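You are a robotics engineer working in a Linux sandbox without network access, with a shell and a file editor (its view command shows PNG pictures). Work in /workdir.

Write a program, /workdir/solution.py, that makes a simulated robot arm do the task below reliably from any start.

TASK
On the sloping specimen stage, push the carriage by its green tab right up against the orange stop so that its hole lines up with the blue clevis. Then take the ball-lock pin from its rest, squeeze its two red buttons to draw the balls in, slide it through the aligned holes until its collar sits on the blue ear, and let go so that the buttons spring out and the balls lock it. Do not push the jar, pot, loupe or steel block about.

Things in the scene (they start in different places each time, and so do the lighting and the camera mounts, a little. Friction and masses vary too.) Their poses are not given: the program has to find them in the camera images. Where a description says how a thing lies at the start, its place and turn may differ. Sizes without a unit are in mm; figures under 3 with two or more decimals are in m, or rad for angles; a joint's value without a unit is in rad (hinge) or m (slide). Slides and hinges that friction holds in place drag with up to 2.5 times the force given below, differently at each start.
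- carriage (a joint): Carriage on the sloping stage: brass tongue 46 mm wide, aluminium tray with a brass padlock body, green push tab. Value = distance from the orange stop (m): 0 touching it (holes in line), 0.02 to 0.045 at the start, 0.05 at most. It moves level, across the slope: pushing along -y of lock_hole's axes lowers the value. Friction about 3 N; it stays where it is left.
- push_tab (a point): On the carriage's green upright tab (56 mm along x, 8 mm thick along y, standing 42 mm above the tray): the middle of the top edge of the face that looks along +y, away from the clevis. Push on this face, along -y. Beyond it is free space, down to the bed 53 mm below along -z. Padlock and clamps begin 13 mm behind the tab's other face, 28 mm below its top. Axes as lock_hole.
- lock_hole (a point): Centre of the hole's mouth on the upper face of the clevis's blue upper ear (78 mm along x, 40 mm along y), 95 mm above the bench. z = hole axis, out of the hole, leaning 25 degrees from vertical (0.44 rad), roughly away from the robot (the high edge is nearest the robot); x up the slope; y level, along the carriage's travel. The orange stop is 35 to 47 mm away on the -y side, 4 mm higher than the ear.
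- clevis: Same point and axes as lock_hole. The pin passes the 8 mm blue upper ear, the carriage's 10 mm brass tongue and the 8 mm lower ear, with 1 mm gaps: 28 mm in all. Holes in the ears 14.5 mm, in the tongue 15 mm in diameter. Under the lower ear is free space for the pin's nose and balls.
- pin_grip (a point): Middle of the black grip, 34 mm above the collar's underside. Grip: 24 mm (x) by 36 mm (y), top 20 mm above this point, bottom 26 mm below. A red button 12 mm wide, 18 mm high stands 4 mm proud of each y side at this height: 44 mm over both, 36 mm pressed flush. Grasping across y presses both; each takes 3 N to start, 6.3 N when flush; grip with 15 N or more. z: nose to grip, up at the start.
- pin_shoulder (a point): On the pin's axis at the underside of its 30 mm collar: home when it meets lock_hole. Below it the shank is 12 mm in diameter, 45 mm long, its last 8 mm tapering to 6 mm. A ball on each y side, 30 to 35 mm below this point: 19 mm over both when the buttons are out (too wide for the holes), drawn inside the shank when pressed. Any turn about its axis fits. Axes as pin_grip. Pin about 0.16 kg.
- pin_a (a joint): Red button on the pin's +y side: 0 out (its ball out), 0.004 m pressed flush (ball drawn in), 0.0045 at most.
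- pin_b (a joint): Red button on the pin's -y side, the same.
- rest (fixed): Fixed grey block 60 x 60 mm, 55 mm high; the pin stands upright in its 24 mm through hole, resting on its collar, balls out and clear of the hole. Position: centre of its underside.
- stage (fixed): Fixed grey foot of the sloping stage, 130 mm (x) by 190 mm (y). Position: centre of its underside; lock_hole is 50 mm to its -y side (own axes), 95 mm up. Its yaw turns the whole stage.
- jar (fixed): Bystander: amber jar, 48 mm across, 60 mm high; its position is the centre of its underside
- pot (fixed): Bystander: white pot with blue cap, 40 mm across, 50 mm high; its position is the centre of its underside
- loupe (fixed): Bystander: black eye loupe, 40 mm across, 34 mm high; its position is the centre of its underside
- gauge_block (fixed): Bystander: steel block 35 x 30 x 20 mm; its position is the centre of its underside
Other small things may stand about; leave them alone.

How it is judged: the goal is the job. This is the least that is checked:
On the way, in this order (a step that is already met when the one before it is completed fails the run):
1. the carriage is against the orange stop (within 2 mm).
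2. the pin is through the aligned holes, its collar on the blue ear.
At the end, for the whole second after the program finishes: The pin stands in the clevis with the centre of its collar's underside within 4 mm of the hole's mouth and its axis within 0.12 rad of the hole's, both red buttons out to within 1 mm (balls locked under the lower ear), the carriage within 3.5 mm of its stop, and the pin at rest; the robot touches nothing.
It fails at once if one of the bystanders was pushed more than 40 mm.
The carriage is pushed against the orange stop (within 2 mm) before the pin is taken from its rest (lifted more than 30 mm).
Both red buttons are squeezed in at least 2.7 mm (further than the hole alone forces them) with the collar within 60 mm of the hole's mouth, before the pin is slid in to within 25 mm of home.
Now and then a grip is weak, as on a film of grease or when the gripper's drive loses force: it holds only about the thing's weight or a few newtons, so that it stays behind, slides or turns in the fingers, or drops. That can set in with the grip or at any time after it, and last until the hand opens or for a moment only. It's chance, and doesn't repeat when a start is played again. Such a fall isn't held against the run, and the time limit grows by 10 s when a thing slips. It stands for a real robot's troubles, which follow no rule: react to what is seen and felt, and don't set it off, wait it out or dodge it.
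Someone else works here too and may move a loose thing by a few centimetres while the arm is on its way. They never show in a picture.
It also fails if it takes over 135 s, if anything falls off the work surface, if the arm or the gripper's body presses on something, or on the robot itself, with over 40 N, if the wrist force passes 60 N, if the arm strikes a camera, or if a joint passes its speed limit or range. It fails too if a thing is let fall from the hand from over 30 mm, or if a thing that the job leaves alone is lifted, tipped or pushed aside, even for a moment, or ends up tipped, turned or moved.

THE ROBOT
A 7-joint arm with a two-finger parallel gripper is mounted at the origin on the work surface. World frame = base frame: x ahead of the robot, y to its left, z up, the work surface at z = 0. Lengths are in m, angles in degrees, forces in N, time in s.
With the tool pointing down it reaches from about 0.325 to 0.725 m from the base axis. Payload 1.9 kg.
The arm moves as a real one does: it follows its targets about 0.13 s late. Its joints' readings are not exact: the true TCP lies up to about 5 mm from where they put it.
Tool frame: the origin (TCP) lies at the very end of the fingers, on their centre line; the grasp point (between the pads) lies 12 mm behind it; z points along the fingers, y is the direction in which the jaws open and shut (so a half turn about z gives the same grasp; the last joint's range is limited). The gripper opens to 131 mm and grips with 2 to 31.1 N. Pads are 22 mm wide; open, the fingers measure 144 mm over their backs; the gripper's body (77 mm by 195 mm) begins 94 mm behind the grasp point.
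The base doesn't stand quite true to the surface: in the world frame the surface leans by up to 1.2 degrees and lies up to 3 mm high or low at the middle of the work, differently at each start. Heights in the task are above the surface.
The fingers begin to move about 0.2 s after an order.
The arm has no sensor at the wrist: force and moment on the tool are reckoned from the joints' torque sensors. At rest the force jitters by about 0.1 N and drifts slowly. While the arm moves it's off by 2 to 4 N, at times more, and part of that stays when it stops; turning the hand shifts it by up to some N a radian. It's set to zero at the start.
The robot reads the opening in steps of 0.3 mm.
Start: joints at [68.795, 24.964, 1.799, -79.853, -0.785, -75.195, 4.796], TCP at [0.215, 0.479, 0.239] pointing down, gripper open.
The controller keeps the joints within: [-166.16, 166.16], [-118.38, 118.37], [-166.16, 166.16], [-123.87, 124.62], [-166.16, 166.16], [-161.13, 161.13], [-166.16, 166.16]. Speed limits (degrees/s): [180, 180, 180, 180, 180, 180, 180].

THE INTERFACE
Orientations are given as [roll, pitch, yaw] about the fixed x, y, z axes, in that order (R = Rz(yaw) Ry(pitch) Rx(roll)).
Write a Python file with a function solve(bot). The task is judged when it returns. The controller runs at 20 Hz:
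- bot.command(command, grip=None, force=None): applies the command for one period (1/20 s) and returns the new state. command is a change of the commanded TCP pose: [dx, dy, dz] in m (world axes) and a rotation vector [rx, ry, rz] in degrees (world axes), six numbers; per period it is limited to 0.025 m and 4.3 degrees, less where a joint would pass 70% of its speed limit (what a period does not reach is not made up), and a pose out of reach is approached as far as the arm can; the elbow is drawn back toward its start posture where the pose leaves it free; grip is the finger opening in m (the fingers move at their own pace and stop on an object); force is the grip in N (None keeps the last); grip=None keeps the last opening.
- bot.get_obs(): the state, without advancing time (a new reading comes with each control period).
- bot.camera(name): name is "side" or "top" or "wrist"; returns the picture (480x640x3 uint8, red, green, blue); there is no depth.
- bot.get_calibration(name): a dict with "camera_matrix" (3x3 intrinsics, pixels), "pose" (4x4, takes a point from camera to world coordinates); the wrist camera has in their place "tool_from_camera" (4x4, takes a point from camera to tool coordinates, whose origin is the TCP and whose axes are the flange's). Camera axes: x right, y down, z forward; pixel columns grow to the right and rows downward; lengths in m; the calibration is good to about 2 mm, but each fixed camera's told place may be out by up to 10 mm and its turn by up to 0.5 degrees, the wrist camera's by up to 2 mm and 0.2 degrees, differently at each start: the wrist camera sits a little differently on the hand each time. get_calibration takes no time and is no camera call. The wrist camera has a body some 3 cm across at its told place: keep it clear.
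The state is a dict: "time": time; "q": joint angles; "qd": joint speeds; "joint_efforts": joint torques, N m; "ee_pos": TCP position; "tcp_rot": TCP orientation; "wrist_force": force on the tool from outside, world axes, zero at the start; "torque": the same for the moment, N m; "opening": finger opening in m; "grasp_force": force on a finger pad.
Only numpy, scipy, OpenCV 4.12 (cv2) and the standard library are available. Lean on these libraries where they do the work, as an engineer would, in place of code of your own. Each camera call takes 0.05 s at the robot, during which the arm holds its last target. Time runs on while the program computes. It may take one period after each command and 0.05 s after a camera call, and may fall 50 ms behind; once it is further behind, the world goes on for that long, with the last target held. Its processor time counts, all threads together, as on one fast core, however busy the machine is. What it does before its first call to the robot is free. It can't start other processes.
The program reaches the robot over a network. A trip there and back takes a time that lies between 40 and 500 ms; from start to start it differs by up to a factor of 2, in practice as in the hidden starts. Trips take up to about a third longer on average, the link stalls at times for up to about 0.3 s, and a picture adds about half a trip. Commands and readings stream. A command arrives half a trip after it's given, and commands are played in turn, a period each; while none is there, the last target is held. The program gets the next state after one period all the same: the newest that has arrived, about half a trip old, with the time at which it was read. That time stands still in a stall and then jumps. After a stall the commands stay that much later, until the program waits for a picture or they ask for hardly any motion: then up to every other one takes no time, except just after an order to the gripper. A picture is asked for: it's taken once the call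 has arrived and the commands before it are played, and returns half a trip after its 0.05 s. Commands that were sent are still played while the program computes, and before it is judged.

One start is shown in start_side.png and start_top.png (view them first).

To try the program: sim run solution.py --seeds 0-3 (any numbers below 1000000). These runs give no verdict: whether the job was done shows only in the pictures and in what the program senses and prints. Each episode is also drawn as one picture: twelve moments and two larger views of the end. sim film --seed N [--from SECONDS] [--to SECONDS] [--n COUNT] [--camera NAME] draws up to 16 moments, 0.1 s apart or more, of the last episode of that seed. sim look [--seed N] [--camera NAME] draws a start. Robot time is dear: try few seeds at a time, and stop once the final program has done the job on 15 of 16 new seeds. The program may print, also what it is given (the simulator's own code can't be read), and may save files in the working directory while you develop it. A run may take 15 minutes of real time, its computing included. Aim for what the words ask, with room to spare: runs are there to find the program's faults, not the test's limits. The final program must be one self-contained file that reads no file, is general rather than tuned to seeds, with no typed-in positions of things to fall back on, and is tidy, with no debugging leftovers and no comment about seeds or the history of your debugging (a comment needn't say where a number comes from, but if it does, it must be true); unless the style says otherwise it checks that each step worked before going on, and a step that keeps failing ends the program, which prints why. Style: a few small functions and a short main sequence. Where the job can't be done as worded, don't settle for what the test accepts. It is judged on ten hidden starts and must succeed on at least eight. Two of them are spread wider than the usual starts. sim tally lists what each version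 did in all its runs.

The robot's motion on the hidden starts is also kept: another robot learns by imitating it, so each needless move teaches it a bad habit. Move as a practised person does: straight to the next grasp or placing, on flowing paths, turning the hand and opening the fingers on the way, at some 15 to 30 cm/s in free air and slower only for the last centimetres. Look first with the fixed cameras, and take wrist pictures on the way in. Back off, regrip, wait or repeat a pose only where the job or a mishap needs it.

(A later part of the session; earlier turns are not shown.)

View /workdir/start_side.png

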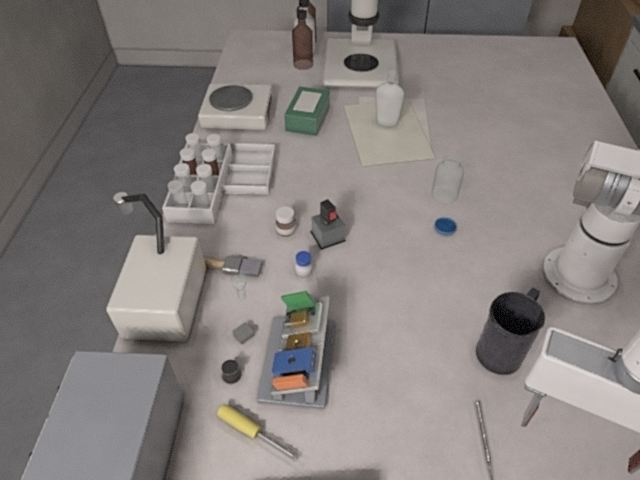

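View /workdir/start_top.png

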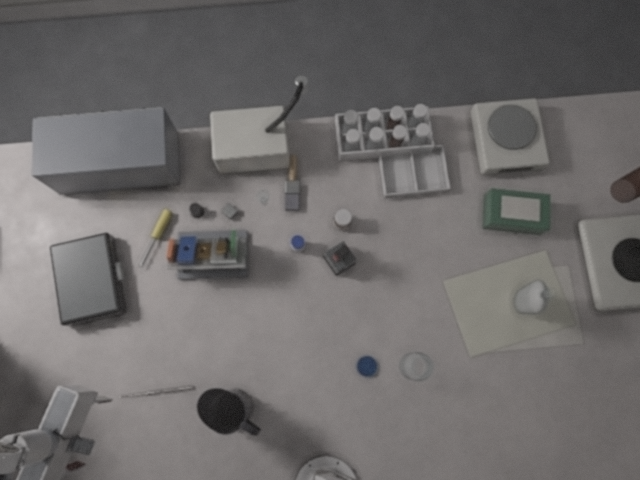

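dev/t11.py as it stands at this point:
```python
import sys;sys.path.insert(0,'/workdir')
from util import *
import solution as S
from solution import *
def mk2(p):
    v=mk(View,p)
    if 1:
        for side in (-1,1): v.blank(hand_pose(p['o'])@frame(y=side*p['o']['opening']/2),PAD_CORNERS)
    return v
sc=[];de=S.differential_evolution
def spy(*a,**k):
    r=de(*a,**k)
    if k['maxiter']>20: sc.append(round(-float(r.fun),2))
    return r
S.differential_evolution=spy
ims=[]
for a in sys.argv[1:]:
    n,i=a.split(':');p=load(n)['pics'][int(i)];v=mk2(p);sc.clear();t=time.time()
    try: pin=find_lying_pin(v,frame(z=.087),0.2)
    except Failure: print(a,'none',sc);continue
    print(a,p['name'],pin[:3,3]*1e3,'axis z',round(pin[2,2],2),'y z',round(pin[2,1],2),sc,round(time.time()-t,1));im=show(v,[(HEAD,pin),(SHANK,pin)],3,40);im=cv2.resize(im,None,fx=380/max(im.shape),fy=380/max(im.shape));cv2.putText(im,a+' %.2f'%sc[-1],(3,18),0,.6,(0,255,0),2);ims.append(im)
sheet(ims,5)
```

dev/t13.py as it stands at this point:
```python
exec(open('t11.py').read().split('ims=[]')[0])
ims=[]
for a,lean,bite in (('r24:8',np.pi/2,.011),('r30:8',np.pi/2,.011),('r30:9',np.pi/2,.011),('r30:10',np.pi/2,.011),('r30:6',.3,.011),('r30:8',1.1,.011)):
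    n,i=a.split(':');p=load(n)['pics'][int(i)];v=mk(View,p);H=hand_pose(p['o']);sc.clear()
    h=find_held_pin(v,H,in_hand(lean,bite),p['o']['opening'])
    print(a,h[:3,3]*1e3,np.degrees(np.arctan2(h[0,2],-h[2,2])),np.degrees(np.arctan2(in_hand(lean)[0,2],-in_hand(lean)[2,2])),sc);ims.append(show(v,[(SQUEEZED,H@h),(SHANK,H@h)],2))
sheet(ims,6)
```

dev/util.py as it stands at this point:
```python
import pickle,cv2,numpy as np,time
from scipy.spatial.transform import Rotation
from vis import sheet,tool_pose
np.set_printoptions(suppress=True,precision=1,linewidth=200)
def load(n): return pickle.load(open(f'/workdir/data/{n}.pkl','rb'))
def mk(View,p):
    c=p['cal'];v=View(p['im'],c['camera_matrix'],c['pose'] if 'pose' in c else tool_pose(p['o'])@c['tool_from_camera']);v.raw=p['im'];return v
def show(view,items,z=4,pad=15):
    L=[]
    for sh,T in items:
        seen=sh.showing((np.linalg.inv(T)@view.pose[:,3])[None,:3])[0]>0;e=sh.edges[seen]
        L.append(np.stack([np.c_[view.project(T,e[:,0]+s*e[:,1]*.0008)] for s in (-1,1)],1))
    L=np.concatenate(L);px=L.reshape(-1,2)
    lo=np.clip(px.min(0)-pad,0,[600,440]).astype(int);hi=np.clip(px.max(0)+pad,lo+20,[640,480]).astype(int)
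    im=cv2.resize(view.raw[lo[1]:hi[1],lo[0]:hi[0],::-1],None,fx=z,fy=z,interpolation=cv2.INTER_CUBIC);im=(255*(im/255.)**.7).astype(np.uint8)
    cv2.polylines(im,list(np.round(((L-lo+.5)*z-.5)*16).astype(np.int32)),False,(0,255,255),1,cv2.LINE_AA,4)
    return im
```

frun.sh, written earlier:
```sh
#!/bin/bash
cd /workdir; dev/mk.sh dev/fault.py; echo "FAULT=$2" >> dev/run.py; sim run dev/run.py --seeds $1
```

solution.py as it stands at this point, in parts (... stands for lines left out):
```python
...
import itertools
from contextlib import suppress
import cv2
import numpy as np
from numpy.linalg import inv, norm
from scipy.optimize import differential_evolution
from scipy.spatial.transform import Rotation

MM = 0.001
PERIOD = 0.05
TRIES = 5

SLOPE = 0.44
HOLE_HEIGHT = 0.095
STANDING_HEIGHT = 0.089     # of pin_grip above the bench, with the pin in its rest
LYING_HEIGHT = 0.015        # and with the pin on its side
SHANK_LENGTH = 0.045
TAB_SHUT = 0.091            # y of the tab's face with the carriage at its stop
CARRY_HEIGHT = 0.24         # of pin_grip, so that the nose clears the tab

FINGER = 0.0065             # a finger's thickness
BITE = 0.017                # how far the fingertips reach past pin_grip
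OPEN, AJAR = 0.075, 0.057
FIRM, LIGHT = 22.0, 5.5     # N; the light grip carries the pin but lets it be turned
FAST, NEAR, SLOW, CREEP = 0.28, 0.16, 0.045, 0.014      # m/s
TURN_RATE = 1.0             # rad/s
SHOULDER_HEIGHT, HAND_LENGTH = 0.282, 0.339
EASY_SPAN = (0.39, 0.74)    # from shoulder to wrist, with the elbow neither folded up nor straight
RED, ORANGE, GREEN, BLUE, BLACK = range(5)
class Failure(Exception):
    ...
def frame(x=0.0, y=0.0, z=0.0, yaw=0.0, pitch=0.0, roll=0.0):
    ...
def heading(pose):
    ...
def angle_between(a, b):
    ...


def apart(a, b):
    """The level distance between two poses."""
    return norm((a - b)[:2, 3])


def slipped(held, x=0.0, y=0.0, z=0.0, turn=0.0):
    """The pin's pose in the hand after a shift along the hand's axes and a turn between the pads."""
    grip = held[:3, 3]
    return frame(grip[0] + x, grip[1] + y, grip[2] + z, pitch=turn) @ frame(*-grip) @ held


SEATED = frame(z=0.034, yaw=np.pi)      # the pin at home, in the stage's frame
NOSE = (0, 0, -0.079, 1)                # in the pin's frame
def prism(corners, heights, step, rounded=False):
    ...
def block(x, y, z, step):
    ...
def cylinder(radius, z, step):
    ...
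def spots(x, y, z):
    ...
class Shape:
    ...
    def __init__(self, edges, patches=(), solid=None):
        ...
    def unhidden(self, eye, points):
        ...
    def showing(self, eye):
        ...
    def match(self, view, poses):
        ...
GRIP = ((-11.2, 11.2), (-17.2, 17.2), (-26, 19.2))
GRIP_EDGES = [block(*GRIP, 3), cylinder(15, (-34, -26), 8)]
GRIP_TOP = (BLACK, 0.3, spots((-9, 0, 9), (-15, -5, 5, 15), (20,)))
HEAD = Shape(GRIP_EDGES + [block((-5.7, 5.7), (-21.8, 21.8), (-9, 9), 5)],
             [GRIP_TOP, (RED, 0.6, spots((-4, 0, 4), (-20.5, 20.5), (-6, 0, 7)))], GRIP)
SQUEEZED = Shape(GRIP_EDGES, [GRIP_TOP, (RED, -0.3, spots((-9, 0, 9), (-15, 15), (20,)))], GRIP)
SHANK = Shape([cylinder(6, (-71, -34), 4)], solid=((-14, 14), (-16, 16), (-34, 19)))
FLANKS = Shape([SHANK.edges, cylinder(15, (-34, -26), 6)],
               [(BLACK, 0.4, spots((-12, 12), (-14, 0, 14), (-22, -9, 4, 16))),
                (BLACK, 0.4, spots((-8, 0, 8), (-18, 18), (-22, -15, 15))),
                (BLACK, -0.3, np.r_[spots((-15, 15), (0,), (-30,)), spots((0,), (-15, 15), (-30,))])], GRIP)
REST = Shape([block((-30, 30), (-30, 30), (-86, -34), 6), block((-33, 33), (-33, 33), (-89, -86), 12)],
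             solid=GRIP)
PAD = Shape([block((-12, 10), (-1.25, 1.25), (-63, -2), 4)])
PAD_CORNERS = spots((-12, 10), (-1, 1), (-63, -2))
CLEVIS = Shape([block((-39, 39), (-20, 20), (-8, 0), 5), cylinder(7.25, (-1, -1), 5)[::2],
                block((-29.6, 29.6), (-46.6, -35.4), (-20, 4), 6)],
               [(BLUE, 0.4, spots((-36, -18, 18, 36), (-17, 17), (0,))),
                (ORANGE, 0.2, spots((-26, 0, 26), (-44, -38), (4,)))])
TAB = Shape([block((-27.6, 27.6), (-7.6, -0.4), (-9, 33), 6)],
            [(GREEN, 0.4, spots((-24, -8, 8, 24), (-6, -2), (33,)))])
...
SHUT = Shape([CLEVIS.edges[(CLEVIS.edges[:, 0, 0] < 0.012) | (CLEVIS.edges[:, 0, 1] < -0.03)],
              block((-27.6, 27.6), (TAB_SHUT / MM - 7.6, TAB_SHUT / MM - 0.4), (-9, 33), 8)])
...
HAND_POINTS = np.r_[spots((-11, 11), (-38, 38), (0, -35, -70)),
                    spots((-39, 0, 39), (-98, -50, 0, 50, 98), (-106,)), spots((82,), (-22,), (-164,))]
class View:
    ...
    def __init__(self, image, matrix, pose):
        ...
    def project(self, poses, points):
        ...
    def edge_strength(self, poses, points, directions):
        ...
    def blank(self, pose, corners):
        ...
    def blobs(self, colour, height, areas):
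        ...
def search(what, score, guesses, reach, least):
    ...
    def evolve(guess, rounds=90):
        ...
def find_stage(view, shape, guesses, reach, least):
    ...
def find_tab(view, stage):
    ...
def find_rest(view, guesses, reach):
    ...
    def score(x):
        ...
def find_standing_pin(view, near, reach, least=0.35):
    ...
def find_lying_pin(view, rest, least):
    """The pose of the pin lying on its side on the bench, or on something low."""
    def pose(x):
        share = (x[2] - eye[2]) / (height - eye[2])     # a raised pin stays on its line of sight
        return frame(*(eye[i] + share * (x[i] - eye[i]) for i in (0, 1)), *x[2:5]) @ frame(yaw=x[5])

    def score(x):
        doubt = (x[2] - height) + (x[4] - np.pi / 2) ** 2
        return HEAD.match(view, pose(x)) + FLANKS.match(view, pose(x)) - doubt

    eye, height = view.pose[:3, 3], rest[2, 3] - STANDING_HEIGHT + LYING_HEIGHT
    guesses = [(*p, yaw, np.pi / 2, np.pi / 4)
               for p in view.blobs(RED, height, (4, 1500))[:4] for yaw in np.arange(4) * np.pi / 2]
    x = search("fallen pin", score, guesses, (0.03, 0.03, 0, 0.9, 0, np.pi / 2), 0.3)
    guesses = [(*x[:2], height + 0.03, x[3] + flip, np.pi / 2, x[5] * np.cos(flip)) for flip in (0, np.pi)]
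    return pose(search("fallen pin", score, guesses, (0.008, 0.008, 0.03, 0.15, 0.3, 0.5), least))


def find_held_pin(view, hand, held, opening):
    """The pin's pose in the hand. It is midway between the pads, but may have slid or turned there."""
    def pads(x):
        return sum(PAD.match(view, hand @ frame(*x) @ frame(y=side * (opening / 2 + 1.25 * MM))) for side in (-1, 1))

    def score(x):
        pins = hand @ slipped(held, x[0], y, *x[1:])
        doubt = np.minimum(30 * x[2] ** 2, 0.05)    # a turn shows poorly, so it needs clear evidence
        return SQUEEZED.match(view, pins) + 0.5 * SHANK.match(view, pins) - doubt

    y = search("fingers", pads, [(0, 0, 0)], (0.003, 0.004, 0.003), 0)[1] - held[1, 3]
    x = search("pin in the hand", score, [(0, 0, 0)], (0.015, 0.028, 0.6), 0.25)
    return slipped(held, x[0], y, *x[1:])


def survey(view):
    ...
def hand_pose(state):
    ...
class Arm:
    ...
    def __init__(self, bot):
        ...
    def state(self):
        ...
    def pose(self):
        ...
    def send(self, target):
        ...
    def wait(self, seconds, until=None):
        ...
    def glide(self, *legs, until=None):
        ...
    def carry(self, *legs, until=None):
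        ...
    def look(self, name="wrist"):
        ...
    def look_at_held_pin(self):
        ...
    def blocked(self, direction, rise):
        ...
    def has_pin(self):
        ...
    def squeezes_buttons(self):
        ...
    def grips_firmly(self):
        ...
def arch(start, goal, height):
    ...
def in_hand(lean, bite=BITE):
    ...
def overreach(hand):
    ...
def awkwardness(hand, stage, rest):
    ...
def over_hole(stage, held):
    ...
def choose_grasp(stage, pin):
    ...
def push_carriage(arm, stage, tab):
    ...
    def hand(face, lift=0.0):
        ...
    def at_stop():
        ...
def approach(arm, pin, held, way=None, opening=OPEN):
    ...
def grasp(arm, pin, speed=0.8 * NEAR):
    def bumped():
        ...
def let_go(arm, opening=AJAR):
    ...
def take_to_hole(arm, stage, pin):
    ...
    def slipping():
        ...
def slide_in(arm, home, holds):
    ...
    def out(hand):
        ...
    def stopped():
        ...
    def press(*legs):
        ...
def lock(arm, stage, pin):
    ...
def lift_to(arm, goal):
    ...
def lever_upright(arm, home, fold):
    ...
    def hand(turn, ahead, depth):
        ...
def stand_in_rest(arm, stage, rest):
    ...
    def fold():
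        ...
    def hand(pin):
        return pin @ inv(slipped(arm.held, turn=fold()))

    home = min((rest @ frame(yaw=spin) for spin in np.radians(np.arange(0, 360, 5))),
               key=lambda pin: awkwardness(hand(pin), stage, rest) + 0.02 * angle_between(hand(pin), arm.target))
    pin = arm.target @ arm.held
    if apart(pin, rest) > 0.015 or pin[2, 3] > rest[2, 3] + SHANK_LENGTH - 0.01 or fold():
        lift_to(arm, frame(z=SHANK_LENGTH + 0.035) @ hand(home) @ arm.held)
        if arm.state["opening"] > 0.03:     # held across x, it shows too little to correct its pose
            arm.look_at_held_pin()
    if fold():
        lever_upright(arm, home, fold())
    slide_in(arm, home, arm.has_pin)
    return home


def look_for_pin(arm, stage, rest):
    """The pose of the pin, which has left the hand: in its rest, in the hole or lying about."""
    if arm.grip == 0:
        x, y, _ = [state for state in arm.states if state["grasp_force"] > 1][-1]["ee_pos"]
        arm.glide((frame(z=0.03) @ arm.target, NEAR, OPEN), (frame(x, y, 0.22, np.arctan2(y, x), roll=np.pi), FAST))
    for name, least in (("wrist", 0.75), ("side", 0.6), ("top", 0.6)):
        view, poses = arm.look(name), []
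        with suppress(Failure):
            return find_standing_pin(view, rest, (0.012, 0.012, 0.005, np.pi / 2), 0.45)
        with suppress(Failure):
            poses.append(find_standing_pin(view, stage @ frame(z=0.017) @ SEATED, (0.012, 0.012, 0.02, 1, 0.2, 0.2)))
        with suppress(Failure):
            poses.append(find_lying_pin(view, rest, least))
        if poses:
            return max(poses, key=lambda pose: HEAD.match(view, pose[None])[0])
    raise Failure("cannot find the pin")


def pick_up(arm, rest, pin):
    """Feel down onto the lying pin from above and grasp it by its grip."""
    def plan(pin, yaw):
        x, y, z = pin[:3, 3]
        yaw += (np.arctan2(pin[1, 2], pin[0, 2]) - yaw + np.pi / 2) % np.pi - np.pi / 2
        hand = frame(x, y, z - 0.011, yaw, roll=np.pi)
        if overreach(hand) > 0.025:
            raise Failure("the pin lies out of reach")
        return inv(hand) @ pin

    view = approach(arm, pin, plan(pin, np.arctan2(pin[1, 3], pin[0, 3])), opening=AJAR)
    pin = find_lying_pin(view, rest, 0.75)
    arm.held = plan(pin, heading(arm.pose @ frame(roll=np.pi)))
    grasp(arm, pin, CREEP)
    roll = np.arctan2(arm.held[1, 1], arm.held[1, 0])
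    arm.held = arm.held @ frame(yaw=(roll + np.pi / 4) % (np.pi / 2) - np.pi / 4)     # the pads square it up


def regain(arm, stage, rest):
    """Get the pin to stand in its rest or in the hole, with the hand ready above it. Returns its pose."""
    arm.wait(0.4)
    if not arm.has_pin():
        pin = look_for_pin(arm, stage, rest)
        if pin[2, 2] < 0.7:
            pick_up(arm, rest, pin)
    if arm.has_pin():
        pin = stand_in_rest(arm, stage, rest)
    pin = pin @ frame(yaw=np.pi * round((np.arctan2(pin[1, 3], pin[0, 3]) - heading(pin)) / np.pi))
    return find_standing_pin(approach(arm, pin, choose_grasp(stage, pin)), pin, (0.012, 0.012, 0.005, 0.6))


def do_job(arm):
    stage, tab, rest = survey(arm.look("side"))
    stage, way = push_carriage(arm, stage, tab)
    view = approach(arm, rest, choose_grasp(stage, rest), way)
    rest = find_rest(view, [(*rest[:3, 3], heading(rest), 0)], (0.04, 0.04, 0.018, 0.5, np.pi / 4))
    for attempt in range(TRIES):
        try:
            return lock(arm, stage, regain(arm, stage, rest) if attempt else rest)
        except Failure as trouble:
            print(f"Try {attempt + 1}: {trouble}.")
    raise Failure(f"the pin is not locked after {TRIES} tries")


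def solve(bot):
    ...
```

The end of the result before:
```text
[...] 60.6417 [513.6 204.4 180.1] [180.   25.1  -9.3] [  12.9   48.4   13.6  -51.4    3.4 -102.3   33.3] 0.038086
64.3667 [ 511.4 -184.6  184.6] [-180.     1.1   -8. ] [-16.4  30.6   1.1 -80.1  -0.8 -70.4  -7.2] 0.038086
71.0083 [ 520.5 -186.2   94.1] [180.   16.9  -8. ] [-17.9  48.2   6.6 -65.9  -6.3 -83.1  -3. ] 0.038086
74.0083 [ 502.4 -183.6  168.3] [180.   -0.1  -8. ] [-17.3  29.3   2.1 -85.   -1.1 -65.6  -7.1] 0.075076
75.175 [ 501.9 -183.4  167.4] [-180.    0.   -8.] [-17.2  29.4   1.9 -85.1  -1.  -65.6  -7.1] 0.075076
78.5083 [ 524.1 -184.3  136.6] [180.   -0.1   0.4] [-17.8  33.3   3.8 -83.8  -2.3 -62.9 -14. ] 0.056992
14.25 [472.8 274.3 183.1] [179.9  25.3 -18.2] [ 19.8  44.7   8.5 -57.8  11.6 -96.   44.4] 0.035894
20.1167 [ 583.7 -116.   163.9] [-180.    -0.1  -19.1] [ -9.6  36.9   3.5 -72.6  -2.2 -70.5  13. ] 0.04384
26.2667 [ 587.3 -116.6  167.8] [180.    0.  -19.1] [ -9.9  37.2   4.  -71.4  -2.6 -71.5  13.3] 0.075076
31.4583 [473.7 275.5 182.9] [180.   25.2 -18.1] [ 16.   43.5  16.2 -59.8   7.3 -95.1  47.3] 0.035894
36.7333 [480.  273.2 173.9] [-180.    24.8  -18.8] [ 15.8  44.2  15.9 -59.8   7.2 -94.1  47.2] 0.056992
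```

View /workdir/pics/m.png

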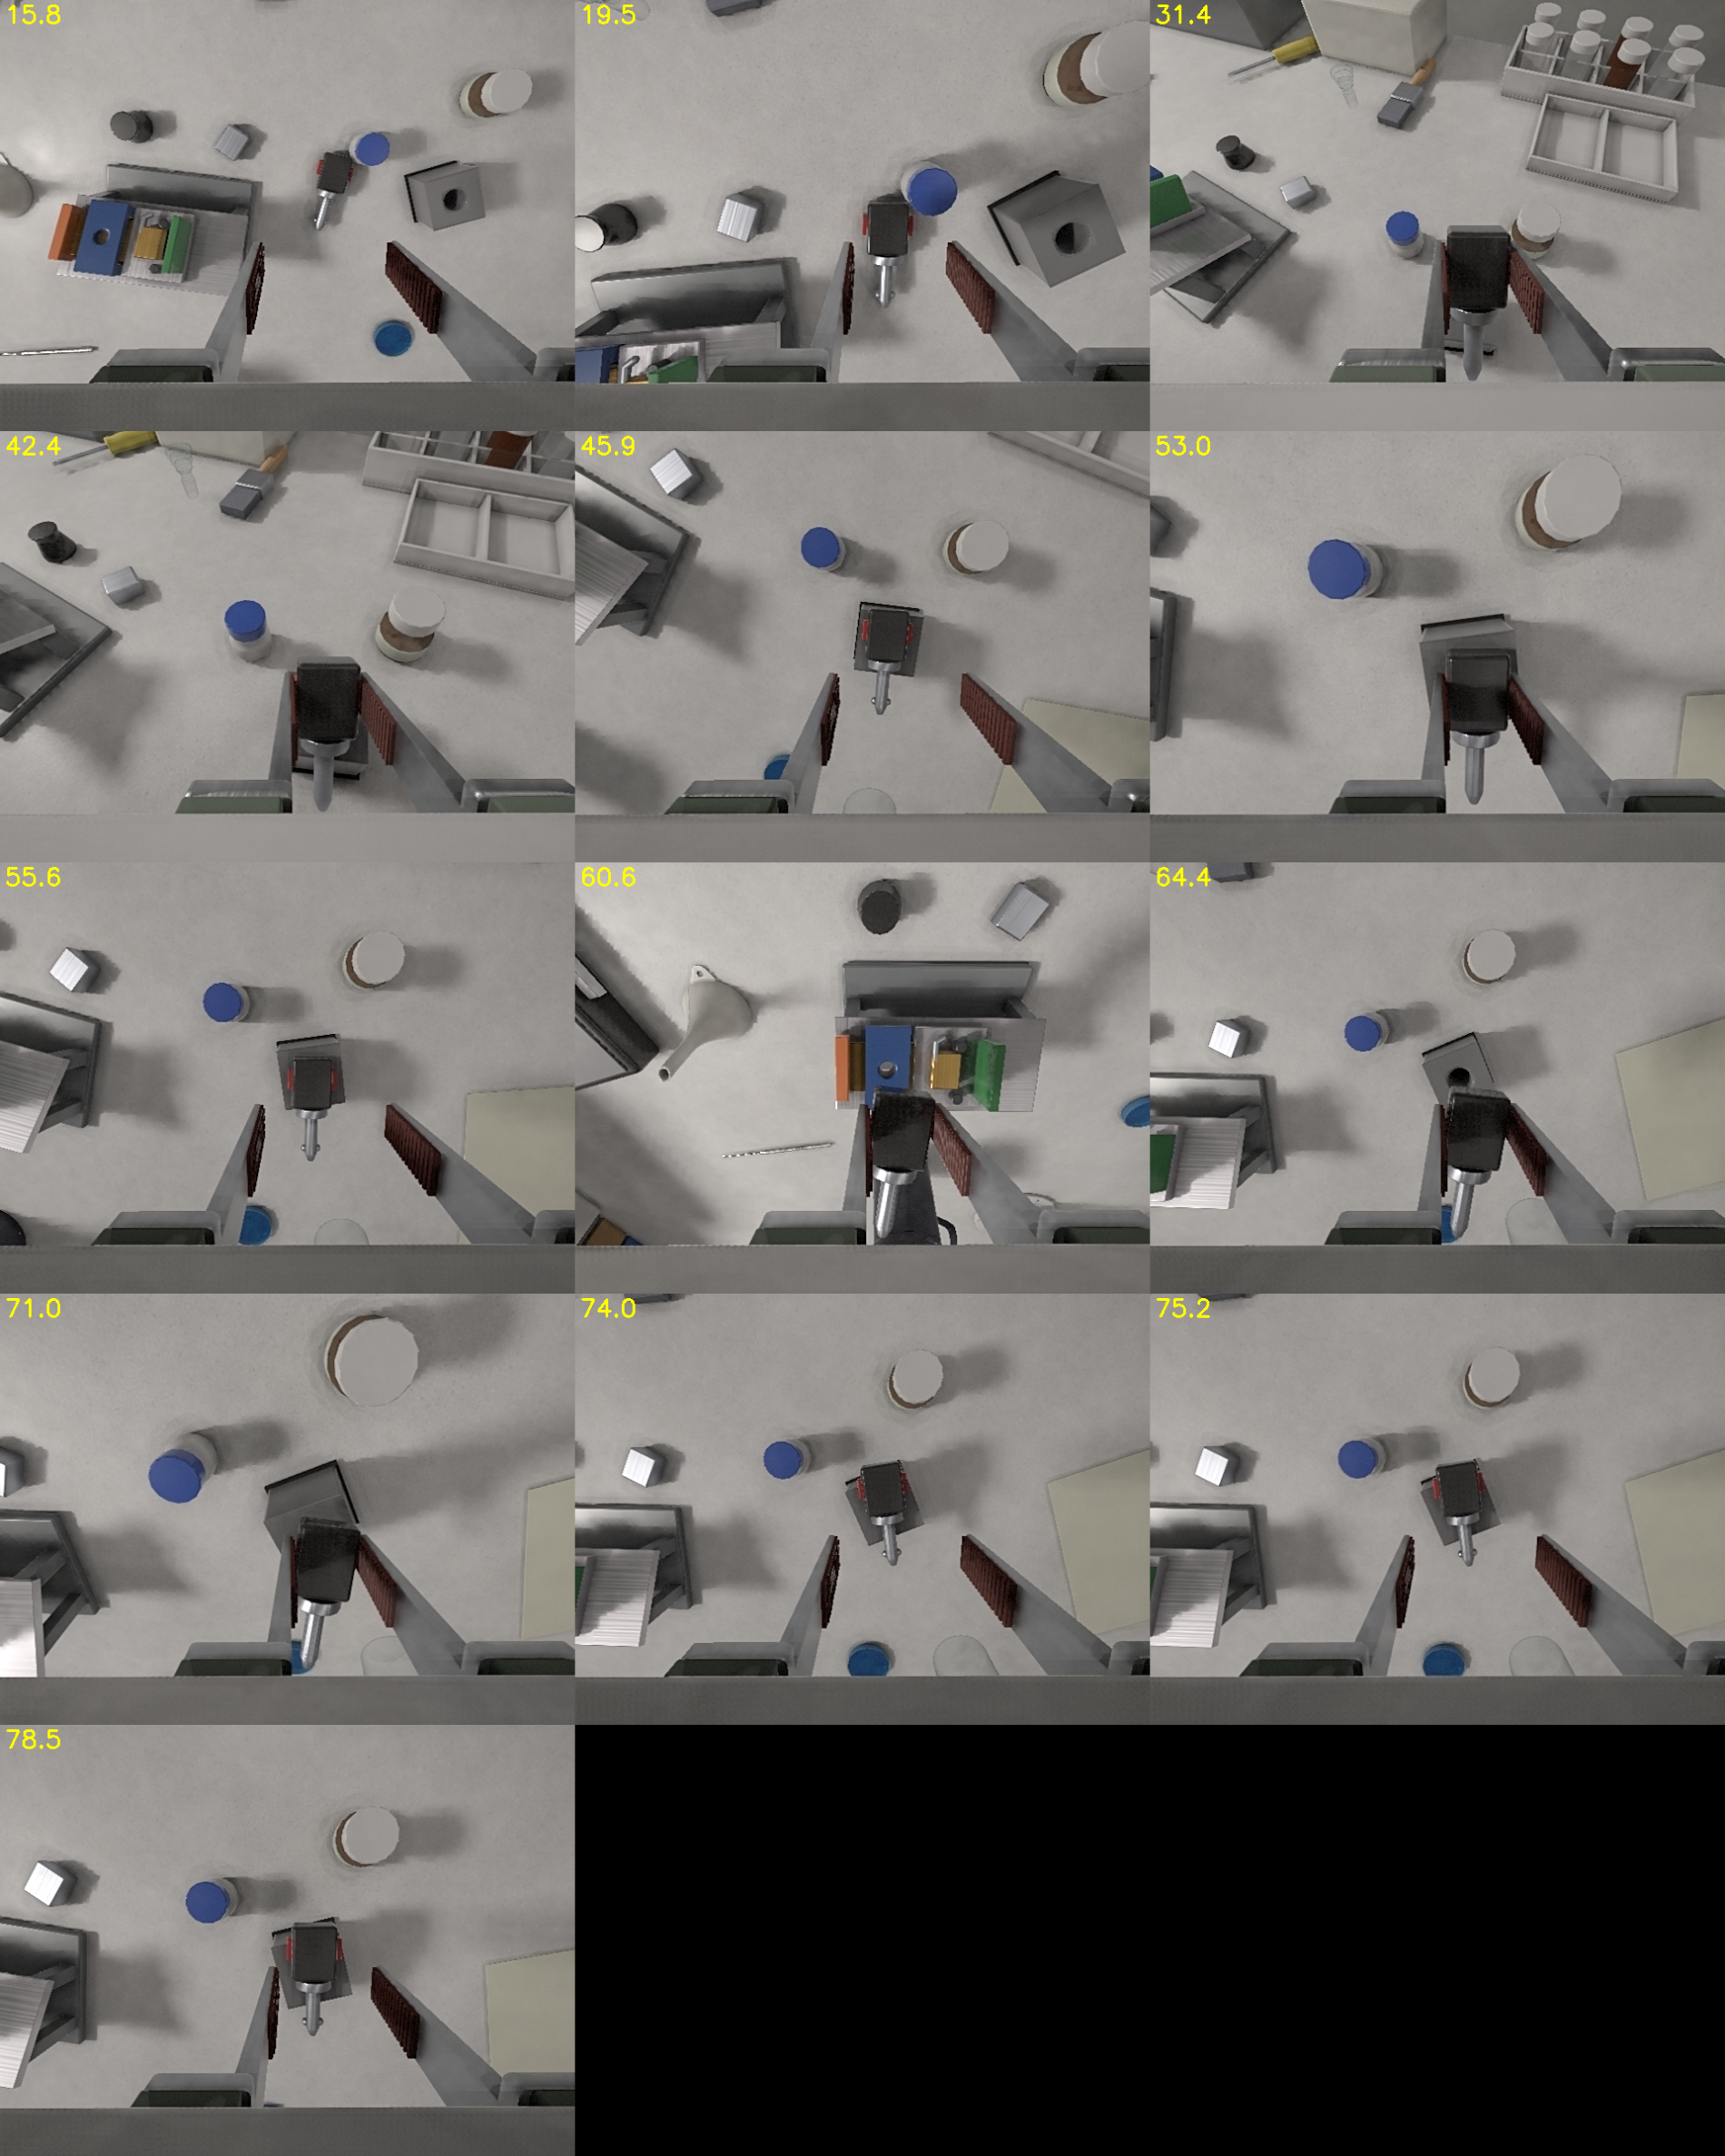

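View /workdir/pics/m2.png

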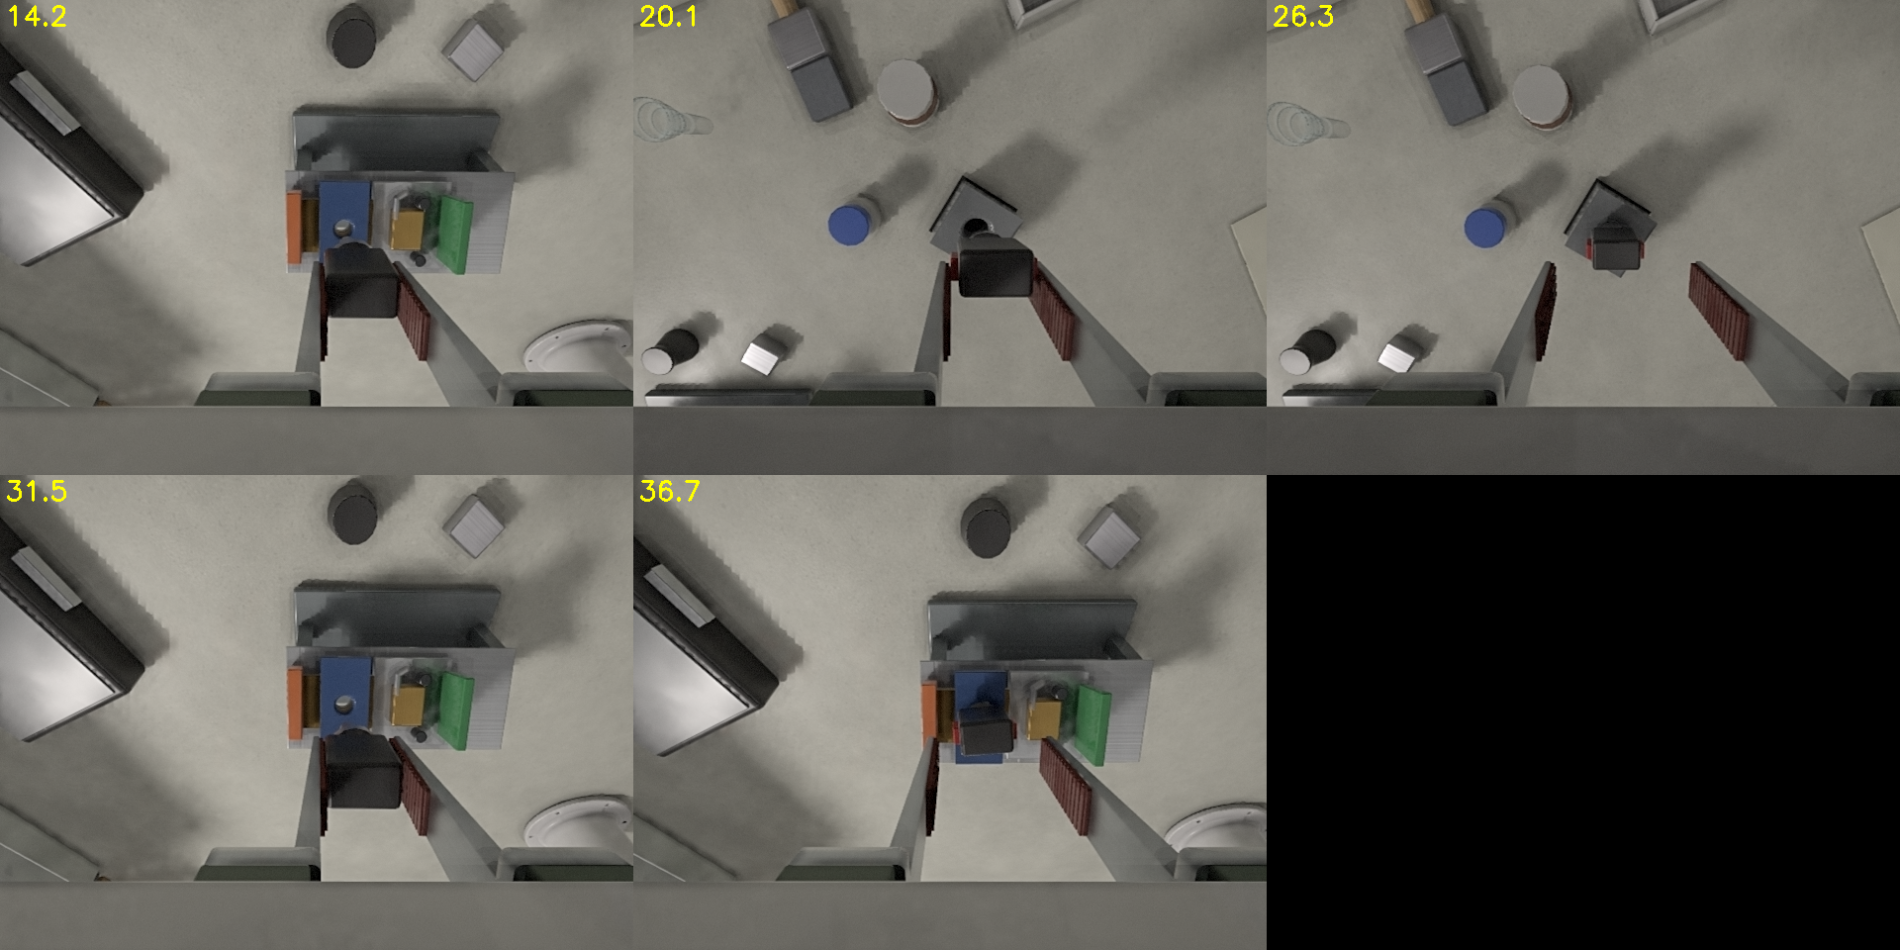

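```bash
cd /workdir/dev; python3 t11.py r32:3 r32:4 r32:7 r32:9 r32:15; sed -i "s/^for a,lean,bite in .*/for a,lean,bite in (('r32:5',-np.pi\/2,.011),('r32:5',-1.5,.011),('r32:6',-np.pi\/2,.011),('r32:8',-np.pi\/2,.003)):/" t13.py; cp ../pics/m.png ../pics/m2.png; python3 t13.py;  python3 - <<'E'
from util import *
d=load('r32')
for i,(c,g,o) in enumerate(d['log']):
    if 26<o['time']<43 and i%6==0: print(round(o['time'],2),g,o['ee_pos']*1e3,o['tcp_rot'],o['wrist_force'],round(o['opening']*1e3,1),round(o['grasp_force'],1))
E
```

View /workdir/pics/m.png

```text
r32:3 wrist [538.7 -53.2  13. ] axis z -0.04 y z -0.17 [1.06, 1.09] 1.5
r32:4 wrist [536.2 -51.1  13.2] axis z 0.02 y z -0.11 [1.08, 1.08] 1.2
r32:7 wrist [ 514.7 -180.1   57.2] axis z 0.12 y z -0.07 [0.76, 1.11] 1.3
r32:9 wrist [ 500.1 -183.3   62.9] axis z -0.06 y z -0.1 [0.81, 1.17] 1.3
r32:15 wrist [ 521.7 -185.1   57.9] axis z 0.01 y z -0.04 [0.76, 1.1] 1.3
r32:5 [-11.9   1.9   6.3] -61.46631833322226 -89.99999999999999 [0.47, 0.37]
r32:5 [-11.5   1.9   6.4] -63.627067960169605 -85.94366926962347 [0.47, 0.37]
r32:6 [-8.4  0.  -4.9] -62.169460118379 -89.99999999999999 [0.55, 0.33]
r32:8 [-6.9  0.   8.1] -61.43159466372285 -89.99999999999999 [0.51, 0.36]
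26.07 0.057 [538.4 -51.1  29.3] [-180.     0.   -15.1] [ 1.8 -6.7  1.5] 57.0 0.0
26.35 0.057 [538.4 -51.1  25.3] [-180.     0.   -15.1] [ 0.3 -5.1 -0. ] 57.0 0.0
26.65 0.057 [538.4 -51.1  21.1] [-180.     0.   -15.1] [ 1.7 -6.7  0.1] 57.0 0.0
26.96 0 [538.4 -51.1  16.8] [-180.     0.   -15.1] [ 0.9 -5.2  0.6] 57.0 0.0
27.26 0 [538.4 -51.1  12.6] [-180.     0.   -15.1] [-0.6 -6.5 -0.6] 57.0 0.0
27.57 0 [538.4 -51.1   9.7] [-180.     0.   -15.1] [-0.4 -6.   1.4] 49.6 0.0
27.88 0 [538.4 -51.    9.6] [-180.     0.   -15.1] [-0.2 -5.3  2.5] 36.2 21.9
28.11 0 [538.4 -51.    9.6] [-180.     0.   -15.1] [-0.3 -4.9  3. ] 36.2 21.9
28.47 0 [536.8 -51.1  19.4] [179.9   0.2 -15.1] [ 1.7 -5.  -3.6] 36.2 21.9
28.75 0 [538.4 -51.4  62.4] [180.   -0.  -15.1] [ 0.8 -4.3 -2.6] 36.2 21.9
29.02 0 [535.6 -60.4 118.2] [180.   0. -15.] [ 0.7 -5.6 -4.1] 36.2 21.9
29.34 0 [529.6 -85.8 198.7] [-179.8   -0.7  -14.6] [ 0.5 -5.2 -1.9] 36.2 21.9
29.66 0 [ 525.5 -102.9  230.9] [-177.4   -9.4   -7.4] [ 1.3 -4.  -1.3] 36.2 21.9
29.98 0 [ 522.2 -116.6  233.1] [-176.   -23.2    3.6] [ 3.  -2.2  1.2] 36.2 21.9
30.27 0 [ 519.8 -129.5  233.2] [-177.5  -35.5   14.6] [ 4.3 -3.1  3.1] 36.2 21.9
30.57 0 [ 516.2 -151.8  214.4] [179.9 -41.9  21.1] [ 2.3 -3.1  2.1] 36.2 21.9
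31.68 0 [ 509.  -179.9  166.3] [-179.7  -42.3   21.2] [ 1.7 -2.9  3.1] 36.2 21.9
31.95 0 [ 509.  -179.9  166.2] [-179.7  -42.3   21.2] [ 2.1 -2.3  3.2] 36.2 21.9
32.28 0 [ 510.2 -178.9  164.7] [-179.6  -42.3   21.1] [ 2.8 -1.9  3.2] 36.2 21.9
32.58 0 [ 524.4 -172.8  154.7] [-179.7  -42.5   21.5] [ 1.5 -3.3  2.4] 36.2 21.9
32.88 0 [ 540.7 -165.7  142.9] [-179.8  -42.9   21.8] [ 0.5 -3.3  3.7] 36.2 21.9
33.19 0 [ 546.7 -163.5  134.8] [-180.  -43.   22.] [ 2.3 -3.1  2.6] 36.2 21.9
33.47 0 [ 546.5 -163.3  128.4] [-179.9  -43.    21.9] [ 3.8 -2.7  1.9] 36.2 21.9
33.73 0 [ 546.3 -163.4  122.6] [-179.9  -43.    21.9] [ 2.6 -1.7  1.7] 36.2 21.9
34.09 0 [ 546.4 -163.2  119.7] [-179.9  -43.    21.9] [ 2.5 -2.9  3.4] 37.0 5.7
34.39 0 [ 544.3 -163.5  119. ] [-179.9  -43.    21.9] [ 1.1 -2.2  1.3] 37.8 5.5
34.69 0 [ 538.  -166.6  121.2] [-179.9  -43.    21.8] [ 3.3 -0.9  1.2] 37.8 5.5
34.99 0 [ 531.4 -169.3  125.4] [-179.9  -43.    21.9] [ 2.7 -4.4  1.2] 37.8 5.5
35.29 0 [ 524.6 -172.1  128.7] [-179.9  -43.    21.9] [ 4.  -1.8  1.4] 37.8 5.5
35.58 0 [ 517.8 -174.8  131.2] [-179.9  -43.    21.9] [ 3.4 -2.2  2. ] 37.8 5.5
35.89 0 [ 510.1 -177.9  133.1] [-179.9  -43.    21.9] [ 3.3 -2.7  1. ] 37.8 5.5
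36.18 0 [ 502.9 -180.8  134. ] [-179.9  -43.    21.9] [ 2.8 -2.9  2.3] 37.8 5.5
36.49 0 [ 499.4 -182.3  134.3] [-179.9  -43.    21.9] [ 2.1 -3.1  2.1] 37.8 5.5
36.78 0 [ 502.2 -181.3  134.6] [-180.   -42.9   21.9] [ 1.6 -1.5  4.4] 37.8 5.5
37.09 0 [ 505.  -180.   132.5] [-179.9  -43.    21.9] [ 2.7 -4.3  2.2] 37.8 5.5
37.39 0 [ 505.9 -179.6  128.5] [-179.9  -43.    22. ] [ 1.3 -2.6  3.4] 37.8 5.5
37.64 0 [ 505.8 -179.6  124.9] [-179.9  -43.    21.9] [ 1.4 -2.7  3.9] 37.8 5.5
37.99 0 [ 506.  -179.6  121.6] [-179.9  -43.    21.9] [ 3.5 -2.5  3.4] 37.8 5.5
38.27 0 [ 506.3 -179.6  120.4] [-179.9  -43.    21.9] [ 2.3 -2.4  3.3] 37.8 5.5
38.56 0 [ 507.  -179.1  110.6] [-179.9  -42.9   21.9] [ 1.4 -2.3  3.1] 37.8 5.5
38.88 0 [ 507.8 -178.9  101.2] [-179.9  -43.    21.9] [ 1.9 -3.6  3.6] 37.8 5.5
39.15 0 [ 507.9 -178.9   97.5] [-179.9  -43.    21.9] [ 1.2 -0.9  2.7] 37.8 5.5
39.48 0 [ 508.  -178.7   95.5] [-179.9  -43.    21.9] [ 1.5 -2.5  3.4] 37.8 5.5
39.79 0 [ 507.7 -179.    95.2] [-179.9  -42.9   21.9] [ 2.2 -2.1  3.1] 37.8 5.5
40.08 0 [ 507.5 -178.6   95.1] [-179.9  -42.9   21.9] [ 2.6 -1.2  4. ] 37.8 5.5
40.38 0 [ 507.8 -178.8   95.3] [-179.9  -43.    21.9] [ 2.2 -2.1  3.7] 37.8 5.5
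40.58 0 [ 507.9 -178.8   95.2] [-179.9  -43.    21.9] [ 1.9 -1.8  3.5] 37.8 5.5
40.98 0 [ 508.  -179.    91.8] [-179.9  -43.    21.9] [ 2.3 -2.7  2.2] 37.8 5.5
41.28 0 [ 508.  -178.7   90.5] [-179.9  -43.    21.9] [ 1.8 -3.5  3.6] 37.8 5.5
41.56 0 [ 507.8 -179.2   90.3] [-179.9  -42.9   21.9] [ 1.9 -2.3  3.1] 37.8 5.5
42.67 0 [ 507.8 -178.8   90.3] [-179.9  -43.    21.9] [ 1.4 -2.6  2.6] 37.8 5.5
42.92 0.057 [ 507.8 -178.8   90.3] [-179.9  -43.    21.9] [ 1.3 -2.8  3.5] 37.8 5.5
```

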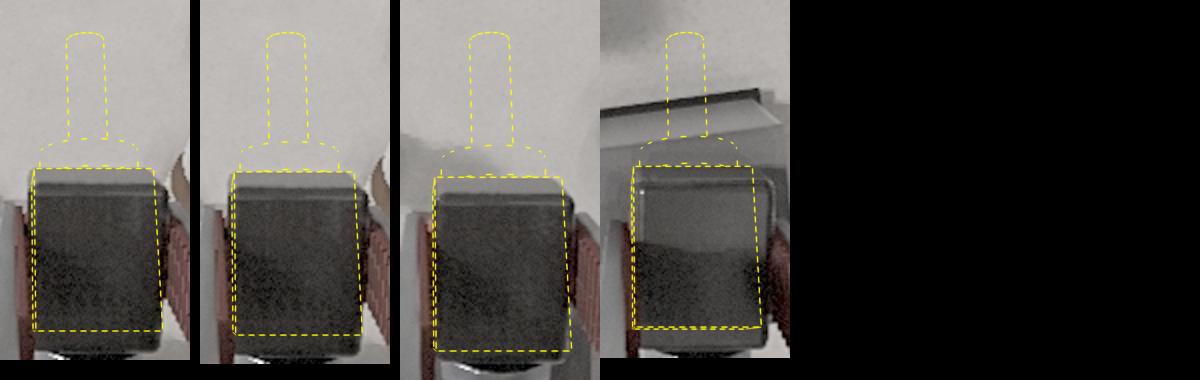

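```bash
cd /workdir/dev; sed -i "s/^for a,lean,bite in .*/for a,lean,bite in (('r32:5',np.pi\/2,.011),('r32:5',1.5,.011),('r32:6',np.pi\/2,.011),('r32:8',np.pi\/2,.003),('r24:8',-np.pi\/2,.011),('r30:8',-np.pi\/2,.011)):/" t13.py; python3 t13.py
```

View /workdir/pics/m.png

```text
r32:5 [-8.1  1.9 -1.5] 79.916777263989 89.99999999999999 [0.47, 0.42]
r32:5 [-7.8  1.9 -2.9] 76.09739824660703 85.94366926962347 [0.47, 0.42]
r32:6 [-10.2   0.   -6.3] 89.77141175054062 89.99999999999999 [0.55, 0.43]
r32:8 [ 3.7  0.  -6.2] 93.61398336831718 89.99999999999999 [0.51, 0.52]
r24:8 [  5.9  -0.4 -20.3] -56.226800541309665 -89.99999999999999 [0.5, 0.3]
r30:8 [-5.5  1.3  7. ] -65.21037852203384 -89.99999999999999 [0.55, 0.29]
```

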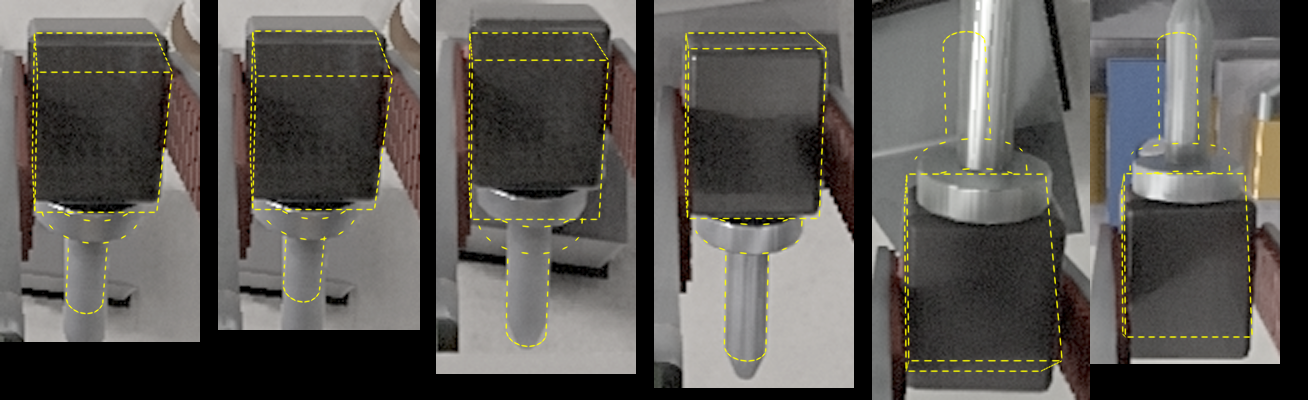

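```bash
cd /workdir/dev; cat > t14.py <<'E'
exec(open('t11.py').read().split('ims=[]')[0])
for n,idx in (('r30',(7,11,12)),('r32',(7,9,13)),('r23',(10,)),('r25',(5,)),('r26',(3,4)),('r27',(3,)),('r31',(5,)),('r28',(-3,))):
    d=load(n);v=mk2(d['pics'][0]);st,tab,rest=survey(v)
    rest=find_rest(mk2(d['pics'][2]),[(*rest[:3,3],heading(rest),0)],(0.04, 0.04, 0.018, 0.5, np.pi / 4))
    for i in idx:
        v=mk2(d['pics'][i]);sc.clear()
        p=find_standing_pin(v,rest,(0.012, 0.012, 0.005, np.pi / 2),-1)
        try:
            q=find_lying_pin(v,rest,-1);h=HEAD.match(v,q[None])[0]
        except Failure: q=np.eye(4);h=0
        print(n,i,sc,'lying HEAD %.2f'%h,q[2,3]*1e3,rest[2,3]*1e3)
E
python3 t14.py
```

```text
r30 7 [0.65, 0.78, 1.03] lying HEAD 0.68 63.12181645991679 94.54925292115945
r30 11 [0.53, 0.75, 1.0] lying HEAD 0.64 59.70333325705425 94.54925292115945
r30 12 [0.53, 0.75, 1.01] lying HEAD 0.63 52.829587957776816 94.54925292115945
r32 7 [0.4, 0.83, 1.12] lying HEAD 0.78 56.912223102310705 94.45046729687517
r32 9 [0.63, 0.86, 1.17] lying HEAD 0.80 64.2084008352857 94.45046729687517
r32 13 [0.26, 0.81, 1.1] lying HEAD 0.74 52.95226626189327 94.45046729687517
r23 10 [0.35, 0.78, 0.87] lying HEAD 0.60 37.92359076839986 91.66185013613031
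r25 5 [0.64, 0.49, 0.54] lying HEAD 0.43 71.37229504954007 91.78235481852636
r26 3 [0.67, 0.57, 0.57] lying HEAD 0.26 24.471924299935214 97.17016036777048
r26 4 [0.74, 0.49, 0.5] lying HEAD 0.24 23.246603233375076 97.17016036777048
r27 3 [0.71, 0.58, 0.58] lying HEAD 0.36 17.743753039699932 91.20624058705664
r31 5 [0.68, 0.58, 0.6] lying HEAD 0.40 20.742640807850346 94.66771873783556
r28 -3 [0.65, 0.69, 0.7] lying HEAD 0.39 13.585622119470276 87.3409878838034
```

```bash
cd /workdir && python3 - <<'E'
s=open('/workdir/solution.py').read()
s=s.replace('''    """The pose of the pin lying on its side on the bench, or on something low."""''','''    """The pose of the pin lying on its side: on the bench, on something low or on top of its rest."""''')
s=s.replace('''    guesses = [(*p, yaw, np.pi / 2, np.pi / 4)
               for p in view.blobs(RED, height, (4, 1500))[:4] for yaw in np.arange(4) * np.pi / 2]
''','''    if any(norm(p[:2] - rest[:2, 3]) < 0.04 for p in view.blobs(RED, height + REST_HEIGHT, (4, 1500))):
        height += REST_HEIGHT
    guesses = [(*p, yaw, np.pi / 2, np.pi / 4)
               for p in view.blobs(RED, height, (4, 1500))[:4] for yaw in np.arange(4) * np.pi / 2]
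''')
s=s.replace("height + 0.03, x[3] + flip","height + 0.02, x[3] + flip").replace("(0.008, 0.008, 0.03, 0.15, 0.3, 0.5)","(0.008, 0.008, 0.02, 0.15, 0.3, 0.5)")
s=s.replace("HOLE_HEIGHT = 0.095\n","HOLE_HEIGHT = 0.095\nREST_HEIGHT = 0.055\n")
s=s.replace('''def find_held_pin(''','''def find_loose_pin(view, stage, rest, least):
    """The pose of the pin in its rest, in the hole or lying about, whichever fits best."""
    poses = []
    with suppress(Failure):
        poses.append(find_standing_pin(view, rest, (0.012, 0.012, 0.005, np.pi / 2), 0.45))
    with suppress(Failure):
        poses.append(find_standing_pin(view, stage @ frame(z=0.017) @ SEATED, (0.012, 0.012, 0.02, 1, 0.2, 0.2)))
    with suppress(Failure):
        poses.append(find_lying_pin(view, rest, least))
    if not poses:
        raise Failure("cannot see the pin")
    return poses[HEAD.match(view, np.array(poses)).argmax()]


def find_held_pin(''')
s=s.replace('''        if arm.state["opening"] > 0.03:     # held across x, it shows too little to correct its pose
            arm.look_at_held_pin()
''','''        if not fold():      # seen side-on, the pin's pose shows less well than it did on the bench
            arm.look_at_held_pin()
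''')
a=s.index("def look_for_pin");b=s.index("def pick_up")
s=s[:a]+'''def look_for_pin(arm, stage, rest):
    """The pose of the pin, which has left the hand. The wrist camera looks first, from where it was last felt."""
    if arm.grip == 0:
        x, y, _ = [state for state in arm.states if state["grasp_force"] > 1][-1]["ee_pos"]
        arm.glide((frame(z=0.03) @ arm.target, NEAR, OPEN), (frame(x, y, 0.22, np.arctan2(y, x), roll=np.pi), FAST))
    for name, least in (("wrist", 0.75), ("side", 0.6), ("top", 0.6)):
        with suppress(Failure):
            return find_loose_pin(arm.look(name), stage, rest, least)
    raise Failure("cannot find the pin")


'''+s[b:]
a=s.index("def regain");b=s.index("def do_job")
s=s[:a]+'''def regain(arm, stage, rest):
    """Get the pin to stand in its rest or in the hole, with the hand ready above it. Returns its pose."""
    def turned_to(yaw, pin):
        return pin @ frame(yaw=np.pi * round((yaw - heading(pin)) / np.pi))

    arm.wait(0.4)
    if not arm.has_pin():
        pin = look_for_pin(arm, stage, rest)
        if is_lying(pin):
            pick_up(arm, rest, pin)
    if arm.has_pin():
        pin = stand_in_rest(arm, stage, rest)
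    pin = turned_to(np.arctan2(pin[1, 3], pin[0, 3]), pin)
    seen = find_loose_pin(approach(arm, pin, choose_grasp(stage, pin)), stage, rest, 0.75)
    if is_lying(seen) or apart(seen, pin) > 0.03:
        raise Failure("the pin does not stand where it should")
    return turned_to(heading(pin), seen)


'''+s[b:]
s=s.replace('''def slipped(held''','''def is_lying(pin):
    return pin[2, 2] < 0.7


def slipped(held''')
open('/workdir/solution.py','w').write(s)
E
cd dev; python3 t14.py; cd ..; dev/frun.sh 29 "('drop',26)"
```

```text
r30 7 [0.65, 0.98, 0.98] lying HEAD 0.65 75.60849172982387 94.54925292115945
r30 11 [0.53, 0.88, 0.88] lying HEAD 0.66 75.55656024908023 94.54925292115945
r30 12 [0.53, 0.89, 0.92] lying HEAD 0.63 75.56223022764982 94.54925292115945
r32 7 [0.4, 1.05, 1.12] lying HEAD 0.74 75.45743837303934 94.45046729687517
r32 9 [0.63, 1.15, 1.18] lying HEAD 0.76 79.03841008303857 94.45046729687517
r32 13 [0.26, 0.9, 0.93] lying HEAD 0.63 75.58516914642507 94.45046729687517
r23 10 [0.35, 0.76, 0.82] lying HEAD 0.50 73.09823366754553 91.66185013613031
r25 5 [0.64, 0.56, 0.69] lying HEAD 0.50 88.4521256881103 91.78235481852636
r26 3 [0.67, 0.51, 0.52] lying HEAD 0.36 81.61039214509653 97.17016036777048
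r26 4 [0.74, 0.42, 0.44] lying HEAD 0.19 78.53561172259873 97.17016036777048
r27 3 [0.71, 0.46, 0.58] lying HEAD 0.47 92.7157877854634 91.20624058705664
r31 5 [0.68, 0.51, 0.6] lying HEAD 0.52 90.22250132532267 94.66771873783556
r28 -3 [0.65, 0.56, 0.56] lying HEAD 0.28 68.4710645603873 87.3409878838034
seed 29: ran (55.93 s, 5.26 s of it while the program computed)
  peaks (forces smoothed over 0.04 s; joint_speed as a share of its limit): {'wrist_N': 14.26, 'joint_speed': 0.56}
  printed:
    log r33
    Try 1: the grip gave way.
    The pin is locked.
seed 29 drawn, picture: /workdir/pics/film_39_29.png
1 run
```

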